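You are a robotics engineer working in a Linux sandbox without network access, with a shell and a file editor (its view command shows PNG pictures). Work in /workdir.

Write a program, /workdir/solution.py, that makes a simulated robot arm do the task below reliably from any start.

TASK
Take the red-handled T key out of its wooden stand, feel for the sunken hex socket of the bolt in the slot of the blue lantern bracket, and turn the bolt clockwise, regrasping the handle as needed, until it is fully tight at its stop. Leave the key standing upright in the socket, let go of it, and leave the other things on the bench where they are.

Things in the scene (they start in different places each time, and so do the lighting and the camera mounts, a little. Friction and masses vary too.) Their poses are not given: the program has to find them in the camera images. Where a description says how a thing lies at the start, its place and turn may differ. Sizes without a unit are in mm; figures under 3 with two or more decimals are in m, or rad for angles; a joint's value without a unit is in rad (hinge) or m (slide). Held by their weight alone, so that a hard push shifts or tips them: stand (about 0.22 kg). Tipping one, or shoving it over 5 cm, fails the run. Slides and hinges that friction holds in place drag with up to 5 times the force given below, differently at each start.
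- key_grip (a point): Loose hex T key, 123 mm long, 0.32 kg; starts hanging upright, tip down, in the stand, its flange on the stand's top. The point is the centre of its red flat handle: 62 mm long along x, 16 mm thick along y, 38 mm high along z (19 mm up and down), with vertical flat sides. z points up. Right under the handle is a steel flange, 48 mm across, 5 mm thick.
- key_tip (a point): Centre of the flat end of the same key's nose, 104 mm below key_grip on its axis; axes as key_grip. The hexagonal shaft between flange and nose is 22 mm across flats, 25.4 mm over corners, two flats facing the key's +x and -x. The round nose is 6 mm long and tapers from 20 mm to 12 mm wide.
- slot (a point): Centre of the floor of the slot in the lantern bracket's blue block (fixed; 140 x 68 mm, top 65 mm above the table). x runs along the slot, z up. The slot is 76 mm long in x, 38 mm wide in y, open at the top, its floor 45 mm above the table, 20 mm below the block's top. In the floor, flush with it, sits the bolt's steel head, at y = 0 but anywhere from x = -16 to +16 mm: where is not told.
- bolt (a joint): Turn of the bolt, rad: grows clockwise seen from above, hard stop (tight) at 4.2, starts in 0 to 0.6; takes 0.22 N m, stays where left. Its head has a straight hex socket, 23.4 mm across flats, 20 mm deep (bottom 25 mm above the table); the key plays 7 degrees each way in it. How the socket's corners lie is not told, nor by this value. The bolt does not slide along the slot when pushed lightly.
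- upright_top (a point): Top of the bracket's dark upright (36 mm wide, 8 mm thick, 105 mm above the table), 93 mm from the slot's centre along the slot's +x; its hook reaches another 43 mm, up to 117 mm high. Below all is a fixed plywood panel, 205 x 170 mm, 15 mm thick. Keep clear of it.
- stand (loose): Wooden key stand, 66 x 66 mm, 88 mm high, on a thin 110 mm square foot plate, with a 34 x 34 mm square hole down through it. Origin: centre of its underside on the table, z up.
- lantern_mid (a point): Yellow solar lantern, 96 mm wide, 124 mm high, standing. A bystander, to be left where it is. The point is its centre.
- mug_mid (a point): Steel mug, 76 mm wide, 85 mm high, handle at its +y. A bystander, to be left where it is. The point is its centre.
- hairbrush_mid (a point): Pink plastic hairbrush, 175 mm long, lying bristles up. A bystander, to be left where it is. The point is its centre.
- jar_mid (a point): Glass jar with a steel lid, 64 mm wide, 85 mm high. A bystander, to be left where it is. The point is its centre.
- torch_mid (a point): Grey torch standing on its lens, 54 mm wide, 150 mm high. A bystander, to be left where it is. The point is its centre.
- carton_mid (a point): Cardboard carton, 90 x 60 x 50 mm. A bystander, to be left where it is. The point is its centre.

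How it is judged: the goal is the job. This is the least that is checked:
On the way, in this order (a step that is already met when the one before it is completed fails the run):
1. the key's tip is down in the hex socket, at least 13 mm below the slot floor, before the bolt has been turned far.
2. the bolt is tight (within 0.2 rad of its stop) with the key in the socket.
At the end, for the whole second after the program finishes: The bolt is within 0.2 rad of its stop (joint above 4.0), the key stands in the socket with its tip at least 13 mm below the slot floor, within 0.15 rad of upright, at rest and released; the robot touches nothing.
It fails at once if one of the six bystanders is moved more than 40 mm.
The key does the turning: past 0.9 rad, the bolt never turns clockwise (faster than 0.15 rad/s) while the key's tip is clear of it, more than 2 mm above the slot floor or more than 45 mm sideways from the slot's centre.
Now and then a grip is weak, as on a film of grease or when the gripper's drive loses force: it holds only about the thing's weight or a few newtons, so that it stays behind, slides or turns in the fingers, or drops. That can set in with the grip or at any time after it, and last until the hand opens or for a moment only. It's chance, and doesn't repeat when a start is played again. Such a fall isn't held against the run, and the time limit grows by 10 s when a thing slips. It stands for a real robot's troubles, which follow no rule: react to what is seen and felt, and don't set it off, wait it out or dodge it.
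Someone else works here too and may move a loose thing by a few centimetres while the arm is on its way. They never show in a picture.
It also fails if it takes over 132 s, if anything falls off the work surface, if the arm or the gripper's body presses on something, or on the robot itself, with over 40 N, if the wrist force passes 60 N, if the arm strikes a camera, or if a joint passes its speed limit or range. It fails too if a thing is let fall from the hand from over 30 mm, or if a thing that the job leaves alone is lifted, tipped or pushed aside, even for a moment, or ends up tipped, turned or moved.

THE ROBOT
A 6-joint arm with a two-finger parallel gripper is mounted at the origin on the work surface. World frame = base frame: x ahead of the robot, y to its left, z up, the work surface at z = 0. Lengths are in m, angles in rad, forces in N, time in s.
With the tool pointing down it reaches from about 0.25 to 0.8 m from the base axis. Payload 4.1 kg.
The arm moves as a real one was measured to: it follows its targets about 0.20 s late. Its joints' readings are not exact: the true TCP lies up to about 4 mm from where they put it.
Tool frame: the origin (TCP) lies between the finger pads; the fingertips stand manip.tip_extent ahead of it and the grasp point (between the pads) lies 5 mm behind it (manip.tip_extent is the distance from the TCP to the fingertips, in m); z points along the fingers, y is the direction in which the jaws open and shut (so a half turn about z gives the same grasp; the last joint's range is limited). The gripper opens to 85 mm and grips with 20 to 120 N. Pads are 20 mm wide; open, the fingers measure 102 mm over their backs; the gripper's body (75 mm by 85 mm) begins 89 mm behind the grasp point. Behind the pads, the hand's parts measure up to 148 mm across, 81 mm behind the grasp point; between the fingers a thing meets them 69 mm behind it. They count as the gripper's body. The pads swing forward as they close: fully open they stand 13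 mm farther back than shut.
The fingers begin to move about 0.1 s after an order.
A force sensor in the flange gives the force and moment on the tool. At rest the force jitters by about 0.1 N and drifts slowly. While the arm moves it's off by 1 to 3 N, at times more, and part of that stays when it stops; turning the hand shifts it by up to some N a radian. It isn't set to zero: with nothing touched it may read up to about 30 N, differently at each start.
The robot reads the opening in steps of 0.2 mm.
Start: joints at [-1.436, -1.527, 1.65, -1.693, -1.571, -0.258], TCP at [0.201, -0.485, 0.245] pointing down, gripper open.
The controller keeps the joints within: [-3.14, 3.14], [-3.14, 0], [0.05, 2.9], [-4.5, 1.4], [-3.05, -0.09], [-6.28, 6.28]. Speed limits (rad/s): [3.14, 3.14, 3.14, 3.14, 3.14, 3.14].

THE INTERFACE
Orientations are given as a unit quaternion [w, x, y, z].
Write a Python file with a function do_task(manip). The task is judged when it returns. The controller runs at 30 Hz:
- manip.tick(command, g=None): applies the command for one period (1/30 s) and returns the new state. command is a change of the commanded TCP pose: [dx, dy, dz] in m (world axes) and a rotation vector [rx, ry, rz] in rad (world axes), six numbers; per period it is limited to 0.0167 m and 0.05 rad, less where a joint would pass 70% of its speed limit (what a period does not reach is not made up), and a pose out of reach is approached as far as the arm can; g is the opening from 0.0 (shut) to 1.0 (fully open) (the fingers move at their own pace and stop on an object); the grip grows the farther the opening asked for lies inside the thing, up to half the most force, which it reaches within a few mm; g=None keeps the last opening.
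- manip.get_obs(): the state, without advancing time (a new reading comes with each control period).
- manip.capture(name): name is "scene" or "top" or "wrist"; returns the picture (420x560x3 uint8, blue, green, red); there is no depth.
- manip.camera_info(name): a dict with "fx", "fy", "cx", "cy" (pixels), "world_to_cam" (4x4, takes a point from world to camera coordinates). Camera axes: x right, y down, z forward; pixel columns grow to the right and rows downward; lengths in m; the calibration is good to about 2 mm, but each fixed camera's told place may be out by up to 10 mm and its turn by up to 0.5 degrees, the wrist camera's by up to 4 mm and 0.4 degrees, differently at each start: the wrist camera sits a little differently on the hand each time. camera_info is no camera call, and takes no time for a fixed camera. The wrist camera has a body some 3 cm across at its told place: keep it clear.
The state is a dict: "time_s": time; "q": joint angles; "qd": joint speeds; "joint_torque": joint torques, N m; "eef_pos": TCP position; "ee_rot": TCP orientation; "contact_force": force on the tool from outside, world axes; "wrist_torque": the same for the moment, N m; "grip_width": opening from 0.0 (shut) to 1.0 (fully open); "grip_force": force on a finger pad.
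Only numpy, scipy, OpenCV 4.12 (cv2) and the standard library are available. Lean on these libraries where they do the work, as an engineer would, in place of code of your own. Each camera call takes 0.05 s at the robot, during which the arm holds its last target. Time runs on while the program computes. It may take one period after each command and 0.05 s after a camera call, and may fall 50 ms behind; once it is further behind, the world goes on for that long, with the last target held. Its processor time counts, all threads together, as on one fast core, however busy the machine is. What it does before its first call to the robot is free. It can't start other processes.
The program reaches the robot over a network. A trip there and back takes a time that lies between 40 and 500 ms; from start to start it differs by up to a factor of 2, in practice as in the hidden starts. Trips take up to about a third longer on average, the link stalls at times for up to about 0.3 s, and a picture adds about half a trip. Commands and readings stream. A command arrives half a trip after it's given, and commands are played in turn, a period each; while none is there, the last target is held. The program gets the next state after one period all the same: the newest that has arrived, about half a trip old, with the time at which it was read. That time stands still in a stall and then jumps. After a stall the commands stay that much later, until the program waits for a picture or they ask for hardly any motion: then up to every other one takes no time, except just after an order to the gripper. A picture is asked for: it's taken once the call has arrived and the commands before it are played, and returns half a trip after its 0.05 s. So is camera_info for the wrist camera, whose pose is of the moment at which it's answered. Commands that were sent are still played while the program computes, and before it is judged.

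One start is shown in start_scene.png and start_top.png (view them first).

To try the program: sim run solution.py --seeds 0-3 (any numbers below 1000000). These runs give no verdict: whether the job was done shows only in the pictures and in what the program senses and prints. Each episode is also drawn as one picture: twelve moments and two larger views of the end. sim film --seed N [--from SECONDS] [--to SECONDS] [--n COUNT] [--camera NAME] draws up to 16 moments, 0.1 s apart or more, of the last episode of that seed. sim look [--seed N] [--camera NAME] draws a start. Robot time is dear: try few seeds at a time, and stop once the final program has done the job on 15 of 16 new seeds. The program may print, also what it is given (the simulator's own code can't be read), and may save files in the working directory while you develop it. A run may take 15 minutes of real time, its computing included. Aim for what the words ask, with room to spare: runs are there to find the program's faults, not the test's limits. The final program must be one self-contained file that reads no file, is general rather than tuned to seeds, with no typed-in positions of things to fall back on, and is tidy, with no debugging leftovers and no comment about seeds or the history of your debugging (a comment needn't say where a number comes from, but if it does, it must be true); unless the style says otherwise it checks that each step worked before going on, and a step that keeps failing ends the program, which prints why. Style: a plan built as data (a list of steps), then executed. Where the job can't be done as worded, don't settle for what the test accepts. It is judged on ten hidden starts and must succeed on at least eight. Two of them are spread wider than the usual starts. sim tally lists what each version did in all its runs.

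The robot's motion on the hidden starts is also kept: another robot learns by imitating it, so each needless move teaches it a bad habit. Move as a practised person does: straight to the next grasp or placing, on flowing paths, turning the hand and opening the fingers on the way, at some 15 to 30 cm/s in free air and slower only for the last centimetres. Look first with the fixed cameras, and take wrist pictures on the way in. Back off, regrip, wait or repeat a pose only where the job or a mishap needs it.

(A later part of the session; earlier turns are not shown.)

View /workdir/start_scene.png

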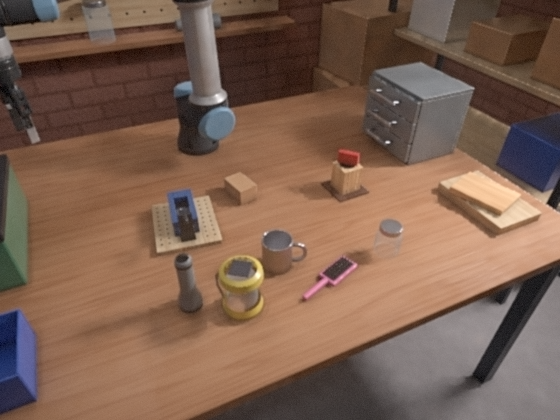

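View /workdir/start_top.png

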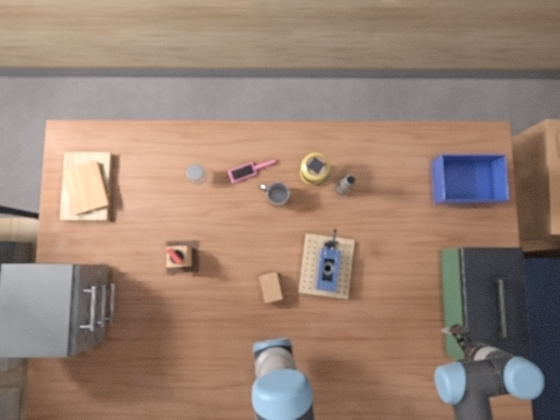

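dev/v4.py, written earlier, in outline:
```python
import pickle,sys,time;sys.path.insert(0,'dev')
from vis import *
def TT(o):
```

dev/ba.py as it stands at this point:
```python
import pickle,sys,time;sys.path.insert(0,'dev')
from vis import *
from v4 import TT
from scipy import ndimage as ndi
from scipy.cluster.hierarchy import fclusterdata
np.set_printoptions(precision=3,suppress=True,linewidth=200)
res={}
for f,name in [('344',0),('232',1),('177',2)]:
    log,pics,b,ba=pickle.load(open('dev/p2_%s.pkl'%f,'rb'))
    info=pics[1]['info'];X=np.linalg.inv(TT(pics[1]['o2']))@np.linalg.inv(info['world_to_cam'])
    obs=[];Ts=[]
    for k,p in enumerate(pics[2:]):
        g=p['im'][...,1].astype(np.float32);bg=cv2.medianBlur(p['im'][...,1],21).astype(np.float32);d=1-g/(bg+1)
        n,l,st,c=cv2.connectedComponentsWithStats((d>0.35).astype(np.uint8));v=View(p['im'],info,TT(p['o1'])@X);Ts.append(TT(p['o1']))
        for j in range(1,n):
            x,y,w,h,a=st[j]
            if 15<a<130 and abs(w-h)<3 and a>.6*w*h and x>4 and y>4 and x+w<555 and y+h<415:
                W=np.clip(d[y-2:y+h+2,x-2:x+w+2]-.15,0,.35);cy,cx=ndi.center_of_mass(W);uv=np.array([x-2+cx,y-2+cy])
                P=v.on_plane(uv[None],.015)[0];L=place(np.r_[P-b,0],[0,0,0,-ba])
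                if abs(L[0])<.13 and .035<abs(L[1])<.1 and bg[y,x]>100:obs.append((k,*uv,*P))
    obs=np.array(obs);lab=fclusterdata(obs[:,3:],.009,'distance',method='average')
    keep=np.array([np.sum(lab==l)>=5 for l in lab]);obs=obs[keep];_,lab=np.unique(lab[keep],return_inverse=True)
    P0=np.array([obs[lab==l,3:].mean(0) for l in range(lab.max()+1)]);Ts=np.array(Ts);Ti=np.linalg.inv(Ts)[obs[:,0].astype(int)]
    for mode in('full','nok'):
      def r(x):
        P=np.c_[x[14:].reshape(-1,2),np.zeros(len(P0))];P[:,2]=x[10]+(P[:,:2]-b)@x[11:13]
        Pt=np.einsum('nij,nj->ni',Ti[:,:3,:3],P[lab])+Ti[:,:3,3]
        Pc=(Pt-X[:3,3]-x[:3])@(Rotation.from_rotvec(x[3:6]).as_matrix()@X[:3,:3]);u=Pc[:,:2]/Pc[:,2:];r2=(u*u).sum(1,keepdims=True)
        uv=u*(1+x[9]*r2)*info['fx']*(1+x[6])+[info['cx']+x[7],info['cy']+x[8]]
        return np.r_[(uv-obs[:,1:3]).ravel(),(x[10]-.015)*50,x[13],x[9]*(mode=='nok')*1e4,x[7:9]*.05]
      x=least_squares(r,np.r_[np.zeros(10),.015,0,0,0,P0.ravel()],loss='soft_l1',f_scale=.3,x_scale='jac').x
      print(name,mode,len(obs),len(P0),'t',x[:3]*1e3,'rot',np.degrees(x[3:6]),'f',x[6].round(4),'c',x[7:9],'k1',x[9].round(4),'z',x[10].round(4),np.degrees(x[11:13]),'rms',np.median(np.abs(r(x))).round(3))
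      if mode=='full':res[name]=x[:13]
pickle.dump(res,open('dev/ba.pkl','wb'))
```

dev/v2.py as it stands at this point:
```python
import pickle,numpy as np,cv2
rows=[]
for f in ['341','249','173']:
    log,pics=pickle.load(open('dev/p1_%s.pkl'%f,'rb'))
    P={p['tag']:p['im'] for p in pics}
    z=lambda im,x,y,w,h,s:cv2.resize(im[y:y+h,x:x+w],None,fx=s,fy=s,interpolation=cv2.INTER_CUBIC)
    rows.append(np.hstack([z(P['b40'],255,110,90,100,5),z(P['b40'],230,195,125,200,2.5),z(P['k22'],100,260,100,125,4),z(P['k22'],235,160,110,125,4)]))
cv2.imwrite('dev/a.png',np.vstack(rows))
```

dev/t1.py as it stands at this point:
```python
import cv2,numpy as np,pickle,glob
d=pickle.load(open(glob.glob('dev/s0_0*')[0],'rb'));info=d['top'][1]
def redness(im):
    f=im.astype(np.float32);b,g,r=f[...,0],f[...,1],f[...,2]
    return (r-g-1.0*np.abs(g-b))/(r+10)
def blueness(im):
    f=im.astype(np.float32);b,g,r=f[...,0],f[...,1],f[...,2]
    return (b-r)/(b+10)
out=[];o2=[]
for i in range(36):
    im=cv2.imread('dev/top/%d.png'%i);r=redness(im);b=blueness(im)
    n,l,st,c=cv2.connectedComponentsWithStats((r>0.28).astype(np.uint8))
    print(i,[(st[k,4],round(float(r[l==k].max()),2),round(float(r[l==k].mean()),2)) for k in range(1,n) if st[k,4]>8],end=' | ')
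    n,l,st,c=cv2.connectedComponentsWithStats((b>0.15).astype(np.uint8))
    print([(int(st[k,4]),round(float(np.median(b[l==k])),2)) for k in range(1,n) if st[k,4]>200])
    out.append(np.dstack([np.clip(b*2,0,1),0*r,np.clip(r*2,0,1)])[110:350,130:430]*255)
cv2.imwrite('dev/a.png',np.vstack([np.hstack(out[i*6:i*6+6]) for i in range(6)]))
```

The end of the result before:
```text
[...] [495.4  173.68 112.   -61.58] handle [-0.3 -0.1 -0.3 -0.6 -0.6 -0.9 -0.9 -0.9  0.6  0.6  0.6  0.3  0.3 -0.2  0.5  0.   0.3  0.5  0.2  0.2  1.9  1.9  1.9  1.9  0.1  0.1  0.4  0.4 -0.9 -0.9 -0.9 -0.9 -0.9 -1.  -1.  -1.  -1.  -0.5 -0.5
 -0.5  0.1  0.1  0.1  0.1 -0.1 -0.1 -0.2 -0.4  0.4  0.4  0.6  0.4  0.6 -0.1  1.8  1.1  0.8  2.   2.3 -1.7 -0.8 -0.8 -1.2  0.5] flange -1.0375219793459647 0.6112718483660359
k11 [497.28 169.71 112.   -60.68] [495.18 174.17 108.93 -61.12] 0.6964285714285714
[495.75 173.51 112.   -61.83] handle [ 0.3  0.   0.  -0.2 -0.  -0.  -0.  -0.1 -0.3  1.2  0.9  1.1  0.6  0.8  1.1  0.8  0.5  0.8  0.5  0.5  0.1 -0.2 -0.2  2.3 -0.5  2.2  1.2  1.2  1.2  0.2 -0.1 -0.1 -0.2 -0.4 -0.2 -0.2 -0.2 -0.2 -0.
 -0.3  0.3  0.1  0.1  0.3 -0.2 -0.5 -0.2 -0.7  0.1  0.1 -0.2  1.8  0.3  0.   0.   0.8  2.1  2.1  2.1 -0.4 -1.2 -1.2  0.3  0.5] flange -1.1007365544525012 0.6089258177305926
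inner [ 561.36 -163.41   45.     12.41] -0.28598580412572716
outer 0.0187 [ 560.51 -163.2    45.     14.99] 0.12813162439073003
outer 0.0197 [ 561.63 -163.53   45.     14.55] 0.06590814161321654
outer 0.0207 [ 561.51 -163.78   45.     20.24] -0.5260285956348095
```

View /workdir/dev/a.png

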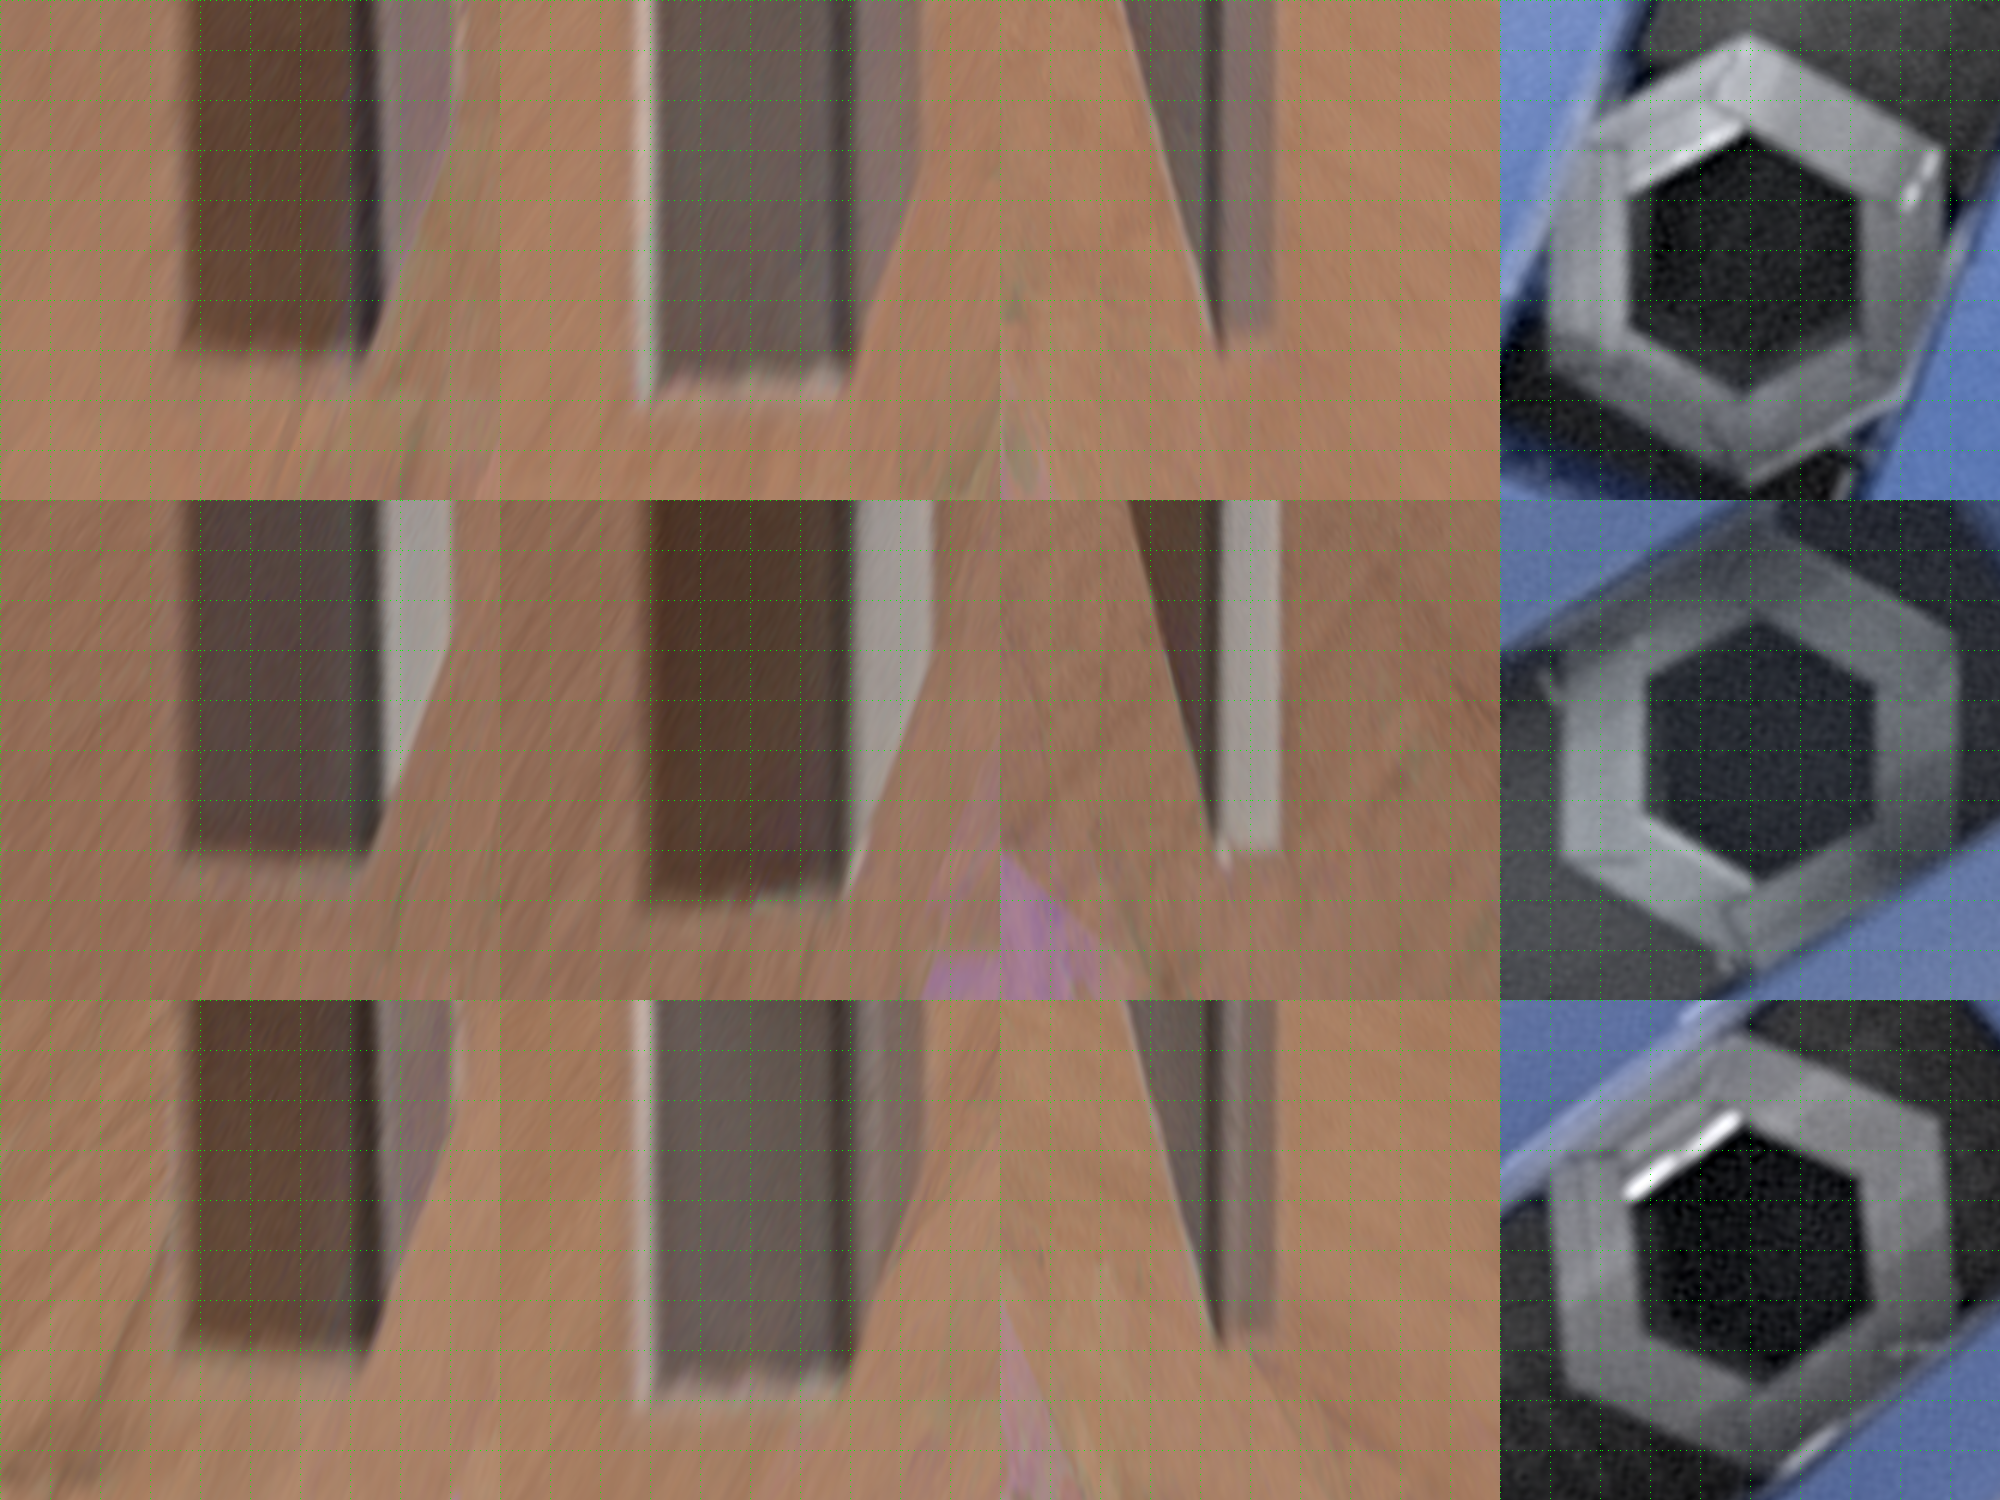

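```bash
cd /workdir; cat > solution.py <<'E'
"""Take the T key from its stand, seat it in the bracket's hex socket and tighten the bolt.

Poses are (x, y, z, yaw) in the world frame. The hand points down; its yaw is the heading of
the tool's x axis, the side on which the wrist camera sits.
"""
from collections import Counter, namedtuple

import cv2
import numpy as np
from scipy.optimize import least_squares
from scipy.spatial.transform import Rotation

cv2.setNumThreads(1)

# The key, about the centre of its handle
HANDLE_HALF = np.array([0.031, 0.008, 0.019])
HANDLE_ROUNDING = 0.0015
FLANGE_RADIUS, FLANGE_THICKNESS = 0.02355, 0.005
KEY_LENGTH, NOSE_LENGTH = 0.104, 0.006
GRIP_Z_IN_STAND = 0.112

# The bracket
BLOCK_SIZE, BLOCK_TOP = np.array([0.140, 0.068]), 0.065
SLOT_FLOOR, SOCKET_DEPTH = 0.045, 0.020
SOCKET_APOTHEM, HEAD_APOTHEM = 0.0117, 0.0197
UPRIGHT_X, UPRIGHT_TOP = 0.093, 0.105
GRIP_Z_IN_SOCKET = SLOT_FLOOR - SOCKET_DEPTH + KEY_LENGTH
LEAST_TURN, MOST_TURN, KEY_PLAY = 3.6, 4.2, np.radians(7)

# The robot
DT = 1 / 30
STROKE = 0.085
PAD_HALF_WIDTH, PAD_THICKNESS, PAD_HALF_GAP, PAD_TIP = 0.010, 0.0060, 0.0433, 0.001
LAST_JOINT_LIMIT = 6.1
FAST, BRISK, SLOW, TURN_RATE = 0.28, 0.20, 0.06, 1.1

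GRASP_RISE = 0.002      # TCP above the handle's centre, so that the fingertips clear the flange
HOVER_RISE = 0.055      # TCP above the handle's centre for the picture before a grasp
CARRY_Z = 0.275         # the carried key's tip clears the tallest bystander
SIGHT_BACK = 0.062      # this far behind the socket the camera looks straight into it
SIGHT_Z = BLOCK_TOP + KEY_LENGTH + 0.016
SEATED_DEPTH = 0.018


class StepFailed(Exception):
    """A step's check failed; `resume` names the step to go on from (default: the same one)."""

    def __init__(self, why, resume=None):
        super().__init__(why)
        self.resume = resume


# ---------------------------------------------------------------- geometry

def heading(yaw):
    return np.array([np.cos(yaw), np.sin(yaw)])


def wrap(angle, period):
    return (angle + period / 2) % period - period / 2


def place(points, pose):
    """Points given in the frame of `pose`, in the world."""
    c, s = heading(pose[3])
    return points @ np.array([[c, s, 0], [-s, c, 0], [0, 0, 1]]) + pose[:3]


def seen_from(pose, points):
    """World points in the frame of `pose`."""
    return place(points - pose[:3], [0, 0, 0, -pose[3]])


def raised(pose, dz):
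    return pose + np.array([0, 0, dz, 0])


def at_height(pose, z):
    return np.r_[pose[:2], z, pose[3]]


def tool_matrix(obs):
    matrix = np.eye(4)
    matrix[:3, :3] = Rotation.from_quat(obs["ee_rot"], scalar_first=True).as_matrix()
    matrix[:3, 3] = obs["eef_pos"]
    return matrix


# ---------------------------------------------------------------- vision

def segment(a, b, count, margin=0.12):
    """Samples of a straight edge, each a point and a neighbour that gives its direction."""
    a, b = np.array(a, float), np.array(b, float)
    points = a + np.linspace(margin, 1 - margin, count)[:, None] * (b - a)
    return np.stack([points, points + 1e-4 * (b - a) / np.linalg.norm(b - a)], axis=1)


class View:
    """A picture and the camera that took it."""

    def __init__(self, image, info, camera_pose):
        self.image = image.astype(np.float32)
        self.K = np.array([[info["fx"], 0, info["cx"]], [0, info["fy"], info["cy"]], [0, 0, 1]])
        self.R, self.origin = camera_pose[:3, :3], camera_pose[:3, 3]

    def project(self, points):
        p = (points - self.origin) @ self.R @ self.K.T
        return p[..., :2] / p[..., 2:]

    def on_plane(self, pixels, z):
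        rays = np.c_[pixels, np.ones(len(pixels))] @ np.linalg.inv(self.K).T @ self.R.T
        return (self.origin + rays * (z - self.origin[2]) / rays[:, 2:])[:, :2]

    def sample(self, pixels):
        return cv2.remap(self.image, pixels.astype(np.float32), None, cv2.INTER_CUBIC,
                         borderMode=cv2.BORDER_REPLICATE)

    def edge_strength(self, edges, reach):
        """Colour contrast across each edge sample, in quarter pixels up to `reach` either way."""
        ends = self.project(edges)
        tangent = ends[:, 1] - ends[:, 0]
        tangent /= np.linalg.norm(tangent, axis=1, keepdims=True)
        normal = tangent[:, ::-1] * [1, -1]
        steps = np.arange(-reach - 1, reach + 1.01, 0.25)
        across = ends[:, :1] + steps[:, None] * normal[:, None]
        profile = sum(self.sample(across + k * tangent[:, None]) for k in (-1, 0, 1)) / 3
        strength = np.linalg.norm(profile[:, 8:] - profile[:, :-8], axis=2)
        return ends[:, 0], normal, steps[4:-4], strength

    def search(self, edges, pose, shifts, reach):
        """The pose, among `pose` moved by each of `shifts`, whose edges lie on the most contrast."""
        edges = place(edges, pose)
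        start, normal, steps, strength = self.edge_strength(edges, reach)
        moved = np.sum((self.project(edges[:, 0] + shifts[:, None]) - start) * normal, axis=2)
        index = np.clip(np.rint((moved - steps[0]) * 4).astype(int), 0, len(steps) - 1)
        score = np.sqrt(strength)[np.arange(len(edges)), index].sum(axis=1)
        return pose + np.r_[shifts[score.argmax()], 0]

    def fit(self, edges, pose, sigma, reaches):
        """Refine the pose of an edge model. Also returns the share of samples that match."""
        prior = pose
        for reach in reaches:
            start, normal, steps, strength = self.edge_strength(place(edges, pose), reach)
            found = start + steps[strength.argmax(axis=1), None] * normal
            weight = np.minimum(strength.max(axis=1) / 30, 1)

            def miss(p):
                return np.sum((self.project(place(edges[:, 0], p)) - found) * normal, axis=1)

            def residuals(p):
                r = miss(p)
                return np.r_[weight * r / (1 + (4 * r / reach) ** 2) ** 0.35, 0.5 * (p - prior) / sigma]

            pose = least_squares(residuals, pose, x_scale=[1e-3, 1e-3, 1e-3, 0.02], method="lm",
                                 xtol=1e-5, ftol=1e-4).x
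        self.dbg = (self.project(place(edges[:, 0], pose)), found, miss(pose), weight)
        return pose, np.mean((np.abs(miss(pose)) < 1.0) & (weight > 0.3))


def footprint(view, mask, z):
    """Centre, direction and size of the rectangle at height z that a mask shows."""
    points = view.on_plane(np.argwhere(mask)[:, ::-1], z)
    spread, axes = np.linalg.eigh(np.cov(points.T))
    yaw = wrap(np.arctan2(axes[1, 1], axes[0, 1]), np.pi)
    return points.mean(axis=0), yaw, np.sqrt(12 * np.abs(spread[::-1]))


def spot_handle(view, grip_z):
    """Rough pose of the key from the reddest patch as wide as its handle, or None."""
    b, g, r = cv2.split(view.image)
    red = (r - g - np.abs(g - b)) / (r + 10)
    width = int(0.02 * view.K[0, 0] / (view.origin[2] - grip_z)) | 1
    smooth = cv2.blur(red, (width, width))
    peak = np.unravel_index(smooth.argmax(), smooth.shape)
    mask = cv2.blur(red, (3, 3)) > max(0.7 * smooth[peak], 0.2)
    labels = cv2.connectedComponents(mask.astype(np.uint8))[1]
    if labels[peak] == 0:
        return None
    centre, yaw, size = footprint(view, labels == labels[peak], grip_z + 0.015)
    return np.r_[centre, grip_z, yaw] if 0.03 < size[0] < 0.10 else None


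def spot_bracket(view):
    """Pose of the slot, from the blue patch that is shaped like the block, or None."""
    b, _, r = cv2.split(view.image)
    count, labels, stats, _ = cv2.connectedComponentsWithStats(((b - r) > 0.08 * (b + 10)).astype(np.uint8))
    patches = [footprint(view, labels == k, BLOCK_TOP) for k in range(1, count) if 200 < stats[k, 4] < 2000]
    patches = [p for p in patches if 0.25 < np.linalg.norm(p[0]) < 0.85]
    if not patches:
        return None
    centre, yaw, size = min(patches, key=lambda p: np.abs(p[2] - BLOCK_SIZE).sum())
    if np.abs(size - BLOCK_SIZE).sum() > 0.06:
        return None
    slot = np.r_[centre, SLOT_FLOOR, yaw]
    top = np.array([[[side * UPRIGHT_X, y, UPRIGHT_TOP - SLOT_FLOOR] for y in np.linspace(-0.012, 0.012, 7)]
                    for side in (1, -1)])
    ahead, behind = view.sample(view.project(place(top, slot))).mean(axis=(1, 2))
    return slot if ahead < behind else slot + [0, 0, 0, np.pi]


def key_edges(view, pose, held):
    """Outline of the handle and of the flange, as the camera sees them."""
    eye = seen_from(pose, view.origin)
    core = HANDLE_HALF - HANDLE_ROUNDING
    edges = []
    for along, count in enumerate((20, 8, 4)):
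        i, j = (along + 1) % 3, (along + 2) % 3
        for si, sj in ((-1, -1), (-1, 1), (1, -1), (1, 1)):
            axis, mid = np.eye(3)[along], np.zeros(3)
            mid[[i, j]] = si * core[i], sj * core[j]
            on_outline = (si * eye[i] > HANDLE_HALF[i]) != (sj * eye[j] > HANDLE_HALF[j])
            if on_outline:
                out = np.cross(axis, eye - mid)
                mid += HANDLE_ROUNDING * np.sign(out @ mid) * out / np.linalg.norm(out)
                edges.append(segment(mid - core * axis, mid + core * axis, count, 0.08))
    arc = np.radians(np.linspace(40, 110 if held else 140, 24))
    for angle in np.r_[arc, -arc]:
        out = heading(angle)
        point = np.r_[FLANGE_RADIUS * out, -HANDLE_HALF[2] - FLANGE_THICKNESS * (out @ eye[:2] > FLANGE_RADIUS)]
        edges.append([[point, point + 1e-4 * np.array([-out[1], out[0], 0])]])
    return np.concatenate(edges)


def fit_key(view, guess, held):
    """Pose of the upright key, and the share of its outline that was found."""
    sigma = [0.01, 0.01, 0.004, 0.2]
    pose, _ = view.fit(key_edges(view, guess, held), guess, sigma, (9, 5))
    return view.fit(key_edges(view, pose, held), pose, sigma, (3, 2))


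def fit_socket(view, near, reach):
    """Pose of the socket's rim within `reach` of a place (a flat faces along the yaw), and its match."""
    step, radius = 0.001, 19
    half = int(reach / step) + radius
    y, x = np.mgrid[-half:half + 1, -half:half + 1] * step
    floor = view.sample(view.project(np.dstack([x + near[0], y + near[1], np.full_like(x, SLOT_FLOOR)])))
    floor = np.log(np.maximum(floor[..., 2], 0) + 20)
    y, x = np.mgrid[-radius:radius + 1, -radius:radius + 1] * step
    on_head = (np.hypot(x, y) < 0.0175).astype(np.float32)
    matches = []
    for yaw in np.arange(6) * np.pi / 18:
        size = np.max([np.abs(x * np.cos(a) + y * np.sin(a)) for a in yaw + np.arange(3) * np.pi / 3], axis=0)
        ring = (size > SOCKET_APOTHEM).astype(np.float32)
        score = np.nan_to_num(cv2.matchTemplate(floor, ring, cv2.TM_CCOEFF_NORMED, mask=on_head), posinf=0)
        _, best, _, at = cv2.minMaxLoc(score)
        matches.append((best, np.r_[near + (np.array(at) + radius - half) * step, SLOT_FLOOR, yaw]))
    match, pose = max(matches, key=lambda m: m[0])
    edges = []
    for apothem in (SOCKET_APOTHEM, HEAD_APOTHEM):
        corners = [np.r_[apothem / np.cos(np.pi / 6) * heading((k + 0.5) * np.pi / 3), 0] for k in range(7)]
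        edges += [segment(a, b, 8, 0.18) for a, b in zip(corners, corners[1:])]
    pose, _ = view.fit(np.concatenate(edges), pose, [0.01, 0.01, 1e-5, 0.2], (3, 2, 2))
    return pose, match


def fit_pads(view):
    """Where the open pads appear in the tool frame (zero for a true camera mount), and their match."""
    edges = []
    for side in (-1, 1):
        x, y, back = PAD_HALF_WIDTH, side * PAD_HALF_GAP, side * (PAD_HALF_GAP + PAD_THICKNESS)
        edges += [segment((x, y, PAD_TIP), (-x, y, PAD_TIP), 12),
                  segment((-x, y, PAD_TIP), (-x, y, PAD_TIP - 0.03), 12),
                  segment((x, y, PAD_TIP), (x, y, PAD_TIP - 0.03), 8),
                  segment((x, back, PAD_TIP), (x, back, PAD_TIP - 0.03), 12),
                  segment((x, y, PAD_TIP), (x, back, PAD_TIP), 6, 0.2)]
    edges = np.concatenate(edges)
    shifts = np.mgrid[-14:15, -14:15, -2:3].reshape(3, -1).T * [0.0005, 0.0005, 0.002]
    pose = view.search(edges, np.array([0, 0, 0, -0.01]), shifts, 26)
    return view.fit(edges, pose, [0.01, 0.01, 0.004, 0.01], (3, 2))


# ---------------------------------------------------------------- the arm

class Arm:
    """Streams smooth paths to the robot and keeps the commanded pose and the newest state."""

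    def __init__(self, manip):
        self.manip = manip
        self.obs = manip.get_obs()
        self.target = np.zeros(4)
        self.target = self.pose
        self.opening = 1.0
        asked = self.time
        self.lens = manip.camera_info("wrist")
        self.obs = manip.get_obs()
        self.lag = self.time - asked + 0.25     # from a command to the reading that shows it
        self.mount = np.linalg.inv(self.lens["world_to_cam"] @ tool_matrix(self.obs))

    @property
    def time(self):
        return self.obs["time_s"]

    @property
    def pose(self):
        matrix = tool_matrix(self.obs)
        yaw = np.arctan2(matrix[1, 0], matrix[0, 0])
        return np.r_[matrix[:3, 3], self.target[3] + wrap(yaw - self.target[3], 2 * np.pi)]

    @property
    def gap(self):
        return self.obs["grip_width"] * STROKE

    @property
    def wrench(self):
        return np.r_[self.obs["contact_force"], self.obs["wrist_torque"]]

    def tick(self, target):
        step = target - self.target
        self.target = np.array(target)
        self.obs = self.manip.tick([*step[:3], 0, 0, step[3]], self.opening)

    def hold(self, seconds, until=None):
        for _ in range(round(seconds / DT)):
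            self.tick(self.target)
            if until and until():
                return True
        return False

    def path(self, legs, blend=0.6):
        """Targets along straight legs (pose, speed), with the corners and both ends smoothed."""
        poses, times = [self.target], [0.0]
        for pose, speed in legs:
            step = pose - poses[-1]
            times.append(times[-1] + max(np.linalg.norm(step[:3]) / speed, abs(step[3]) / TURN_RATE, DT))
            poses.append(pose)
        kernel = np.hanning(round(blend / DT) + 2)[1:-1]
        ticks = np.arange(1 - len(kernel), np.ceil(times[-1] / DT) + len(kernel)) * DT
        return np.column_stack([np.convolve(np.interp(ticks, times, axis), kernel / kernel.sum(), "valid")
                                for axis in np.transpose(poses)])

    def move(self, *legs, blend=0.6, until=None):
        """Follow the legs; returns True if `until` ended the move early."""
        for target in self.path(legs, blend):
            self.tick(target)
            if until and until():
                return True
        return False

    def look(self, camera):
        if camera != "wrist":
            info = self.manip.camera_info(camera)
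            return View(self.manip.capture(camera), info, np.linalg.inv(info["world_to_cam"]))
        self.hold(0.2)
        image = self.manip.capture("wrist")
        self.obs = self.manip.get_obs()
        return View(image, self.lens, tool_matrix(self.obs) @ self.mount)
E
cat > dev/rec.py <<'E'
import pickle,numpy as np,hashlib
class Rec:
    def __init__(s,m):
        s.m=m;s.log=[];s.pics=[];s.tip_extent=m.tip_extent;s.c=np.zeros(6);s.marks=[];s.o0=m.get_obs();s.info={}
    def tick(s,c,g=None):
        s.c=s.c+np.array(c);o=s.m.tick(c,g);s.log.append((s.c,g,o));return o
    def get_obs(s):return s.m.get_obs()
    def camera_info(s,n):
        i=s.m.camera_info(n);s.info[n]=(i,s.m.get_obs());return i
    def capture(s,n):
        im=s.m.capture(n);s.pics.append(dict(cam=n,im=im,o=s.m.get_obs(),i=len(s.log)));return im
    def save(s,tag):
        name='/workdir/dev/runs/%s_%.0f_%.0f.pkl'%(tag,abs(s.o0['contact_force'][0])*10,abs(s.o0['contact_force'][2])*10)
        pickle.dump(dict(log=s.log,pics=s.pics,o0=s.o0,info=s.info,marks=s.marks),open(name,'wb'));print(name)
E
cat > dev/v6.py <<'E'
import pickle,sys,time;sys.path.insert(0,'dev');sys.path.insert(0,'.')
from v4 import draw,mm
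from solution import *
np.set_printoptions(precision=2,suppress=True,linewidth=200)
TT=tool_matrix
res=pickle.load(open('dev/ba.pkl','rb'))
rows=[]
for s,(f,f2) in enumerate([('341','344'),('249','232'),('173','177')]):
    log,pics=pickle.load(open('dev/p1_%s.pkl'%f,'rb'));P={p['tag']:p for p in pics};info=P['start']['info']
    X0=np.linalg.inv(TT(P['start']['o2']))@np.linalg.inv(info['world_to_cam']);x=res[s];X=X0.copy()
    X[:3,3]+=x[:3];X[:3,:3]=Rotation.from_rotvec(x[3:6]).as_matrix()@X[:3,:3];row=[]
    for t in('start','k22','k16'):
        v=View(P[t]['im'],info,X);p,q=fit_pads(v);v0=View(P[t]['im'],info,X0);p0,q0=fit_pads(v0);print(t,'pads',mm(p),round(q,2),'told',mm(p0),round(q0,2))
    row.append(draw(v0))
    for t in('k22','k16','k11'):
        v=View(P[t]['im'],info,TT(P[t]['o1'])@X);g=spot_handle(v,.112);p,q=fit_key(v,g,False);print(t,mm(p),q,'in tool',seen_from(P['k11']['cmd'],p[:3])*1e3)
        if t=='k16':row.append(draw(v))
    for t in('closed','lifted','b40','b20','b0'):
        v=View(P[t]['im'],info,TT(P[t]['o1'])@X);c=np.r_[P[t]['o1']['eef_pos'],P[t]['cmd'][3]];p,q=fit_key(v,c,True);print(t,mm(np.r_[seen_from(c,p[:3]),p[3]-c[3]]),q)
        if t=='b40':row.append(draw(v))
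    _,c,b,ba=pickle.load(open('dev/p2_%s.pkl'%f2,'rb'))
    for k in(2,3,4,5,7,8,9,10,11,12):
        v=View(c[k]['im'],info,TT(c[k]['o1'])@X);p,q=fit_socket(v,b,.04);print(k,mm(p),round(q,2),'eye',(v.origin-p[:3])*1e3)
        if k==5:row.append(draw(v))
    rows.append(np.hstack(row))
cv2.imwrite('dev/a.png',np.vstack(rows))
d=pickle.load(open('dev/s0_0_1081.pkl','rb'));info=d['top'][1]
for i in range(36):
    v=View(cv2.imread('dev/top/%d.png'%i),info,np.linalg.inv(info['world_to_cam']));sl=spot_bracket(v);p,q=fit_socket(v,sl[:2],.022);print(i,mm(spot_handle(v,.112)),mm(sl),seen_from(sl,p[:3])*1e3,round(q,2))
E
mkdir -p dev/runs; python3 dev/v6.py
```

View /workdir/dev/a.png

```text
start pads [ 0.02 -0.36 -1.75  0.44] 0.87 told [-2.15  1.35 -2.8  -0.63] 0.82
k22 pads [ 0.02 -0.59 -2.28  0.88] 0.85 told [-2.17  1.18 -3.23 -0.1 ] 0.84
k16 pads [-0.   -0.58 -2.28  0.94] 0.79 told [-2.21  1.08 -3.56 -0.22] 0.84
k22 [407.04 340.87 110.21  70.25] 0.8035714285714286 in tool [-0.33  1.54 -1.79]
k16 [407.11 341.12 111.47  69.84] 0.7946428571428571 in tool [-0.07  1.54 -0.53]
k11 [406.97 341.1  111.6   69.71] 0.875 in tool [-0.13  1.67 -0.4 ]
closed [-0.21  0.37 -1.28 -0.52] 0.6696428571428571
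lifted [-0.02  0.49 -0.98 -1.11] 0.75
b40 [-0.59  0.11 -2.56  0.17] 0.7053571428571429
b20 [-0.11  0.45 -0.41 -0.91] 0.7678571428571429
b0 [-0.24  0.27 -1.8  -0.37] 0.625
2 [ 415.94 -148.67   45.     43.92] 0.89 eye [ 58.8  -17.55 389.77]
3 [ 415.92 -148.76   45.     45.13] 0.9 eye [ 93.97  65.4  329.77]
4 [ 415.78 -148.56   45.     44.08] 0.88 eye [  23.79 -100.49  329.78]
5 [ 416.04 -148.86   45.     45.16] 0.9 eye [  3.46   6.09 329.77]
7 [ 415.85 -148.82   45.     45.19] 0.89 eye [ 40.47  -9.56 269.78]
8 [ 415.63 -149.24   45.     45.13] 0.9 eye [ 44.15  31.53 329.79]
9 [ 415.62 -149.58   45.     45.36] 0.89 eye [-20.76   3.27 289.79]
10 [ 415.73 -148.95   45.     45.08] 0.89 eye [ 58.75  11.62 329.79]
11 [ 416.21 -148.55   45.     45.3 ] 0.88 eye [ 34.87 -45.56 329.77]
12 [ 416.41 -149.03   45.     45.2 ] 0.89 eye [ -0.24  -7.36 299.77]
start pads [ 0.   -0.44 -0.46  0.3 ] 0.82 told [-1.77 -2.46 -1.79 -0.66] 0.81
k22 pads [ 0.23 -0.8   1.09  0.02] 0.7 told [-1.64 -2.32 -2.47 -0.16] 0.72
k16 pads [ 0.46 -0.82  1.04  0.59] 0.68 told [-1.28 -2.39 -2.48  0.38] 0.69
k22 [ 549.11 -250.48  110.81  -10.69] 0.7232142857142857 in tool [ 0.23 -1.74 -1.19]
k16 [ 548.93 -250.59  111.22  -10.25] 0.7410714285714286 in tool [ 0.08 -1.88 -0.78]
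k11 [ 548.87 -250.47  111.1   -10.75] 0.8214285714285714 in tool [-0.   -1.77 -0.9 ]
closed [ 0.08  0.57 -1.46 -1.06] 0.7589285714285714
lifted [-0.28  0.59 -2.01 -1.1 ] 0.75
b40 [ 0.04  0.59 -1.08 -0.99] 0.7053571428571429
b20 [-0.08  0.55 -1.37 -0.9 ] 0.7410714285714286
b0 [ 0.24  0.39 -0.33 -0.67] 0.7321428571428571
2 [420.24  96.32  45.    52.78] 0.85 eye [ 28.36  25.36 389.87]
3 [420.13  96.57  45.    52.8 ] 0.87 eye [ -2.26 109.67 329.89]
4 [420.3   96.01  45.    53.  ] 0.87 eye [ 59.04 -58.9  329.87]
5 [420.26  96.27  45.    53.46] 0.89 eye [-28.05   4.91 329.86]
7 [420.31  96.19  45.    52.97] 0.88 eye [  9.49  18.65 269.87]
8 [420.    95.77  45.    -5.96] 0.86 eye [-12.01  55.   329.88]
9 [420.19  95.32  45.    53.03] 0.89 eye [-41.74  -5.73 289.87]
10 [420.06  95.99  45.    -6.89] 0.86 eye [ 10.94  47.96 329.86]
11 [420.64  96.39  45.    52.69] 0.86 eye [ 25.82 -10.45 329.91]
12 [420.8   96.08  45.    52.85] 0.88 eye [-27.32  -2.35 299.87]
start pads [-0.1  -0.31 -1.36  0.93] 0.85 told [-3.    1.06 -1.06  0.35] 0.78
k22 pads [ 0.15 -0.32 -1.33  0.65] 0.75 told [-2.79  0.86 -1.74 -0.31] 0.68
k16 pads [-0.03 -0.43 -2.1   0.61] 0.85 told [-3.01  0.97 -1.9   0.11] 0.89
k22 [495.31 173.9  108.97 -62.  ] 0.8482142857142857 in tool [-0.11  1.52 -3.03]
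k16 [495.29 173.75 109.86 -61.95] 0.75 in tool [ 0.    1.43 -2.14]
k11 [495.19 173.64 110.14 -60.51] 0.6785714285714286 in tool [ 0.05  1.28 -1.86]
closed [ 0.02  0.2  -2.76  0.26] 0.6428571428571429
lifted [ 0.05  0.25 -2.81  0.24] 0.6785714285714286
b40 [-0.09  0.28 -1.45  0.42] 0.7142857142857143
b20 [ 0.14  0.25 -1.14  0.34] 0.75
b0 [ 0.1   0.27 -1.18  0.29] 0.7321428571428571
2 [ 561.58 -163.21   45.     15.5 ] 0.86 eye [ 48.27  -7.44 391.52]
3 [ 561.6  -163.09   45.     14.72] 0.88 eye [ 77.51  77.53 331.53]
4 [ 561.76 -163.35   45.     14.65] 0.88 eye [ 18.81 -92.43 331.52]
5 [ 561.8  -163.06   45.     14.42] 0.9 eye [ -8.69  11.92 331.51]
7 [ 561.52 -163.54   45.     14.59] 0.89 eye [ 29.41  -0.61 271.56]
8 [ 561.26 -163.91   45.     14.63] 0.88 eye [ 31.54  42.12 331.58]
9 [ 561.45 -163.7    45.     13.72] 0.9 eye [-32.04  10.33 291.55]
10 [ 561.33 -163.58   45.     14.74] 0.88 eye [ 47.1   22.24 331.56]
11 [ 561.89 -163.31   45.     15.42] 0.87 eye [ 24.8  -36.6  331.54]
12 [ 561.93 -163.8    45.     15.12] 0.88 eye [-13.41   0.61 301.54]
0 [410.84 343.06 112.    69.42] [ 431.39 -152.92   45.    -22.95] [-17.29   0.66  -0.  ] 0.75
1 [ 540.48 -233.54  112.     -9.5 ] [407.26 112.04  45.   199.1 ] [-17.01  -2.45  -0.  ] 0.71
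2 [502.11 150.4  112.   -63.22] [ 572.26 -189.38   45.    -18.27] [ 2.7  0.3 -0. ] 0.73
3 [ 548.29 -265.92  112.    -32.04] [391.05 259.39  45.   183.66] [-2.08 -3.66 -0.  ] 0.74
4 [570.54 304.34 112.   -29.71] [ 514.92 -133.85   45.    -17.34] [ 5.  1. -0.] 0.74
5 [ 516.05 -240.36  112.    -66.11] [557.14 114.04  45.   170.68] [19.62 -3.05  0.  ] 0.72
6 [443.4  309.68 112.   -47.35] [ 456.72 -249.27   45.     -5.61] [10.95  1.66 -0.  ] 0.76
7 [ 383.28 -186.37  112.      1.7 ] [556.23 203.12  45.   -15.01] [-4.92  3.31 -0.  ] 0.72
8 [502.11 146.8  112.   -42.85] [ 471.02 -156.19   45.     12.87] [-11.    -0.81  -0.  ] 0.71
9 [ 516.86 -303.45  112.    -35.16] [424.17 303.34  45.   191.58] [-18.87 -11.53   0.  ] 0.63
10 [493.79 125.5  112.    34.51] [ 437.34 -345.43   45.    -12.94] [ 4.81 -1.34 -0.  ] 0.75
11 [457.8  281.12 112.   -31.34] [ 431.82 -279.84   45.    159.37] [ 7.9   2.45 -0.  ] 0.75
12 [ 520.29 -177.77  112.    -50.99] [581.37 130.7   45.   -15.61] [-7.78  1.66 -0.  ] 0.68
13 [ 583.39 -180.99  112.    -43.31] [400.01 252.57  45.   170.31] [ 1.96 -6.68 -0.  ] 0.69
14 [ 535.12 -207.13  112.     56.52] [561.62 190.    45.    16.92] [ 9.27  5.38 -0.  ] 0.67
15 [350.85 238.9  112.     7.39] [ 603.63 -123.52   45.    -18.47] [13.34  2.33 -0.  ] 0.75
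16 [ 448.16 -355.43  112.     12.09] [535.63 154.23  45.    -7.38] [ 4.9  6.2 -0. ] 0.68
17 [489.74 217.31 112.   -17.06] [ 505.61 -167.73   45.     -7.36] [11.41  1.8  -0.  ] 0.76
18 [ 383.32 -310.34  112.      8.03] [587.74 186.8   45.   -18.17] [-25.04   5.61  -0.  ] 0.73
19 [ 368.77 -269.24  112.     -3.16] [367.81 297.79  45.   -21.  ] [ 1.1  6.6 -0. ] 0.73
20 [ 567.21 -263.47  112.     17.56] [430.96 197.29  45.   180.74] [14.39 -2.64 -0.  ] 0.72
21 [541.35 158.71 112.     7.96] [ 541.28 -238.22   45.    -19.46] [-11.14   1.96  -0.  ] 0.77
22 [ 484.01 -322.75  112.     25.23] [493.36 343.98  45.     5.83] [20.08 17.7  -0.  ] 0.71
23 [553.12 204.62 112.   -80.09] [ 479.39 -272.98   45.    -17.78] [-5.06  0.65 -0.  ] 0.74
24 [ 421.12 -260.79  112.    -21.03] [389.6  277.87  45.   179.87] [-17.4   -7.06  -0.  ] 0.71
25 [349.44 279.02 112.    29.68] [ 412.93 -224.85   45.    175.99] [-8.28 -0.51 -0.  ] 0.77
26 [548.4  140.61 112.    19.02] [ 521.24 -266.93   45.    188.9 ] [ 0.01 -1.23 -0.  ] 0.77
27 [ 616.32 -222.03  112.     -2.66] [450.18 126.03  45.   170.84] [-8.1  -1.92 -0.  ] 0.73
28 [521.92 273.3  112.    42.4 ] [554.4  -69.81  45.   -20.2 ] [-15.26   1.16  -0.  ] 0.7
29 [432.96 151.2  112.    18.87] [ 535.25 -121.25   45.     -8.97] [ 9.1   1.54 -0.  ] 0.73
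30 [446.75 338.29 112.    36.41] [ 571.81 -277.25   45.      5.4 ] [-4.57 -0.25 -0.  ] 0.74
31 [ 576.59 -347.68  112.    -20.09] [409.96 178.32  45.   180.18] [10.55 -4.75 -0.  ] 0.73
32 [ 560.09 -278.24  112.     47.14] [496.94 343.11  45.   171.73] [-8.86 -9.45 -0.  ] 0.71
33 [ 527.13 -178.24  112.    -41.65] [567.44 185.54  45.   -12.87] [-8.87  7.23 -0.  ] 0.69
34 [349.93 287.65 112.    66.29] [ 530.83 -245.65   45.      8.14] [-12.91  -0.77  -0.  ] 0.76
35 [ 549.27 -307.74  112.     63.14] [510.67 132.77  45.    21.73] [-2.51  4.65 -0.  ] 0.71
```

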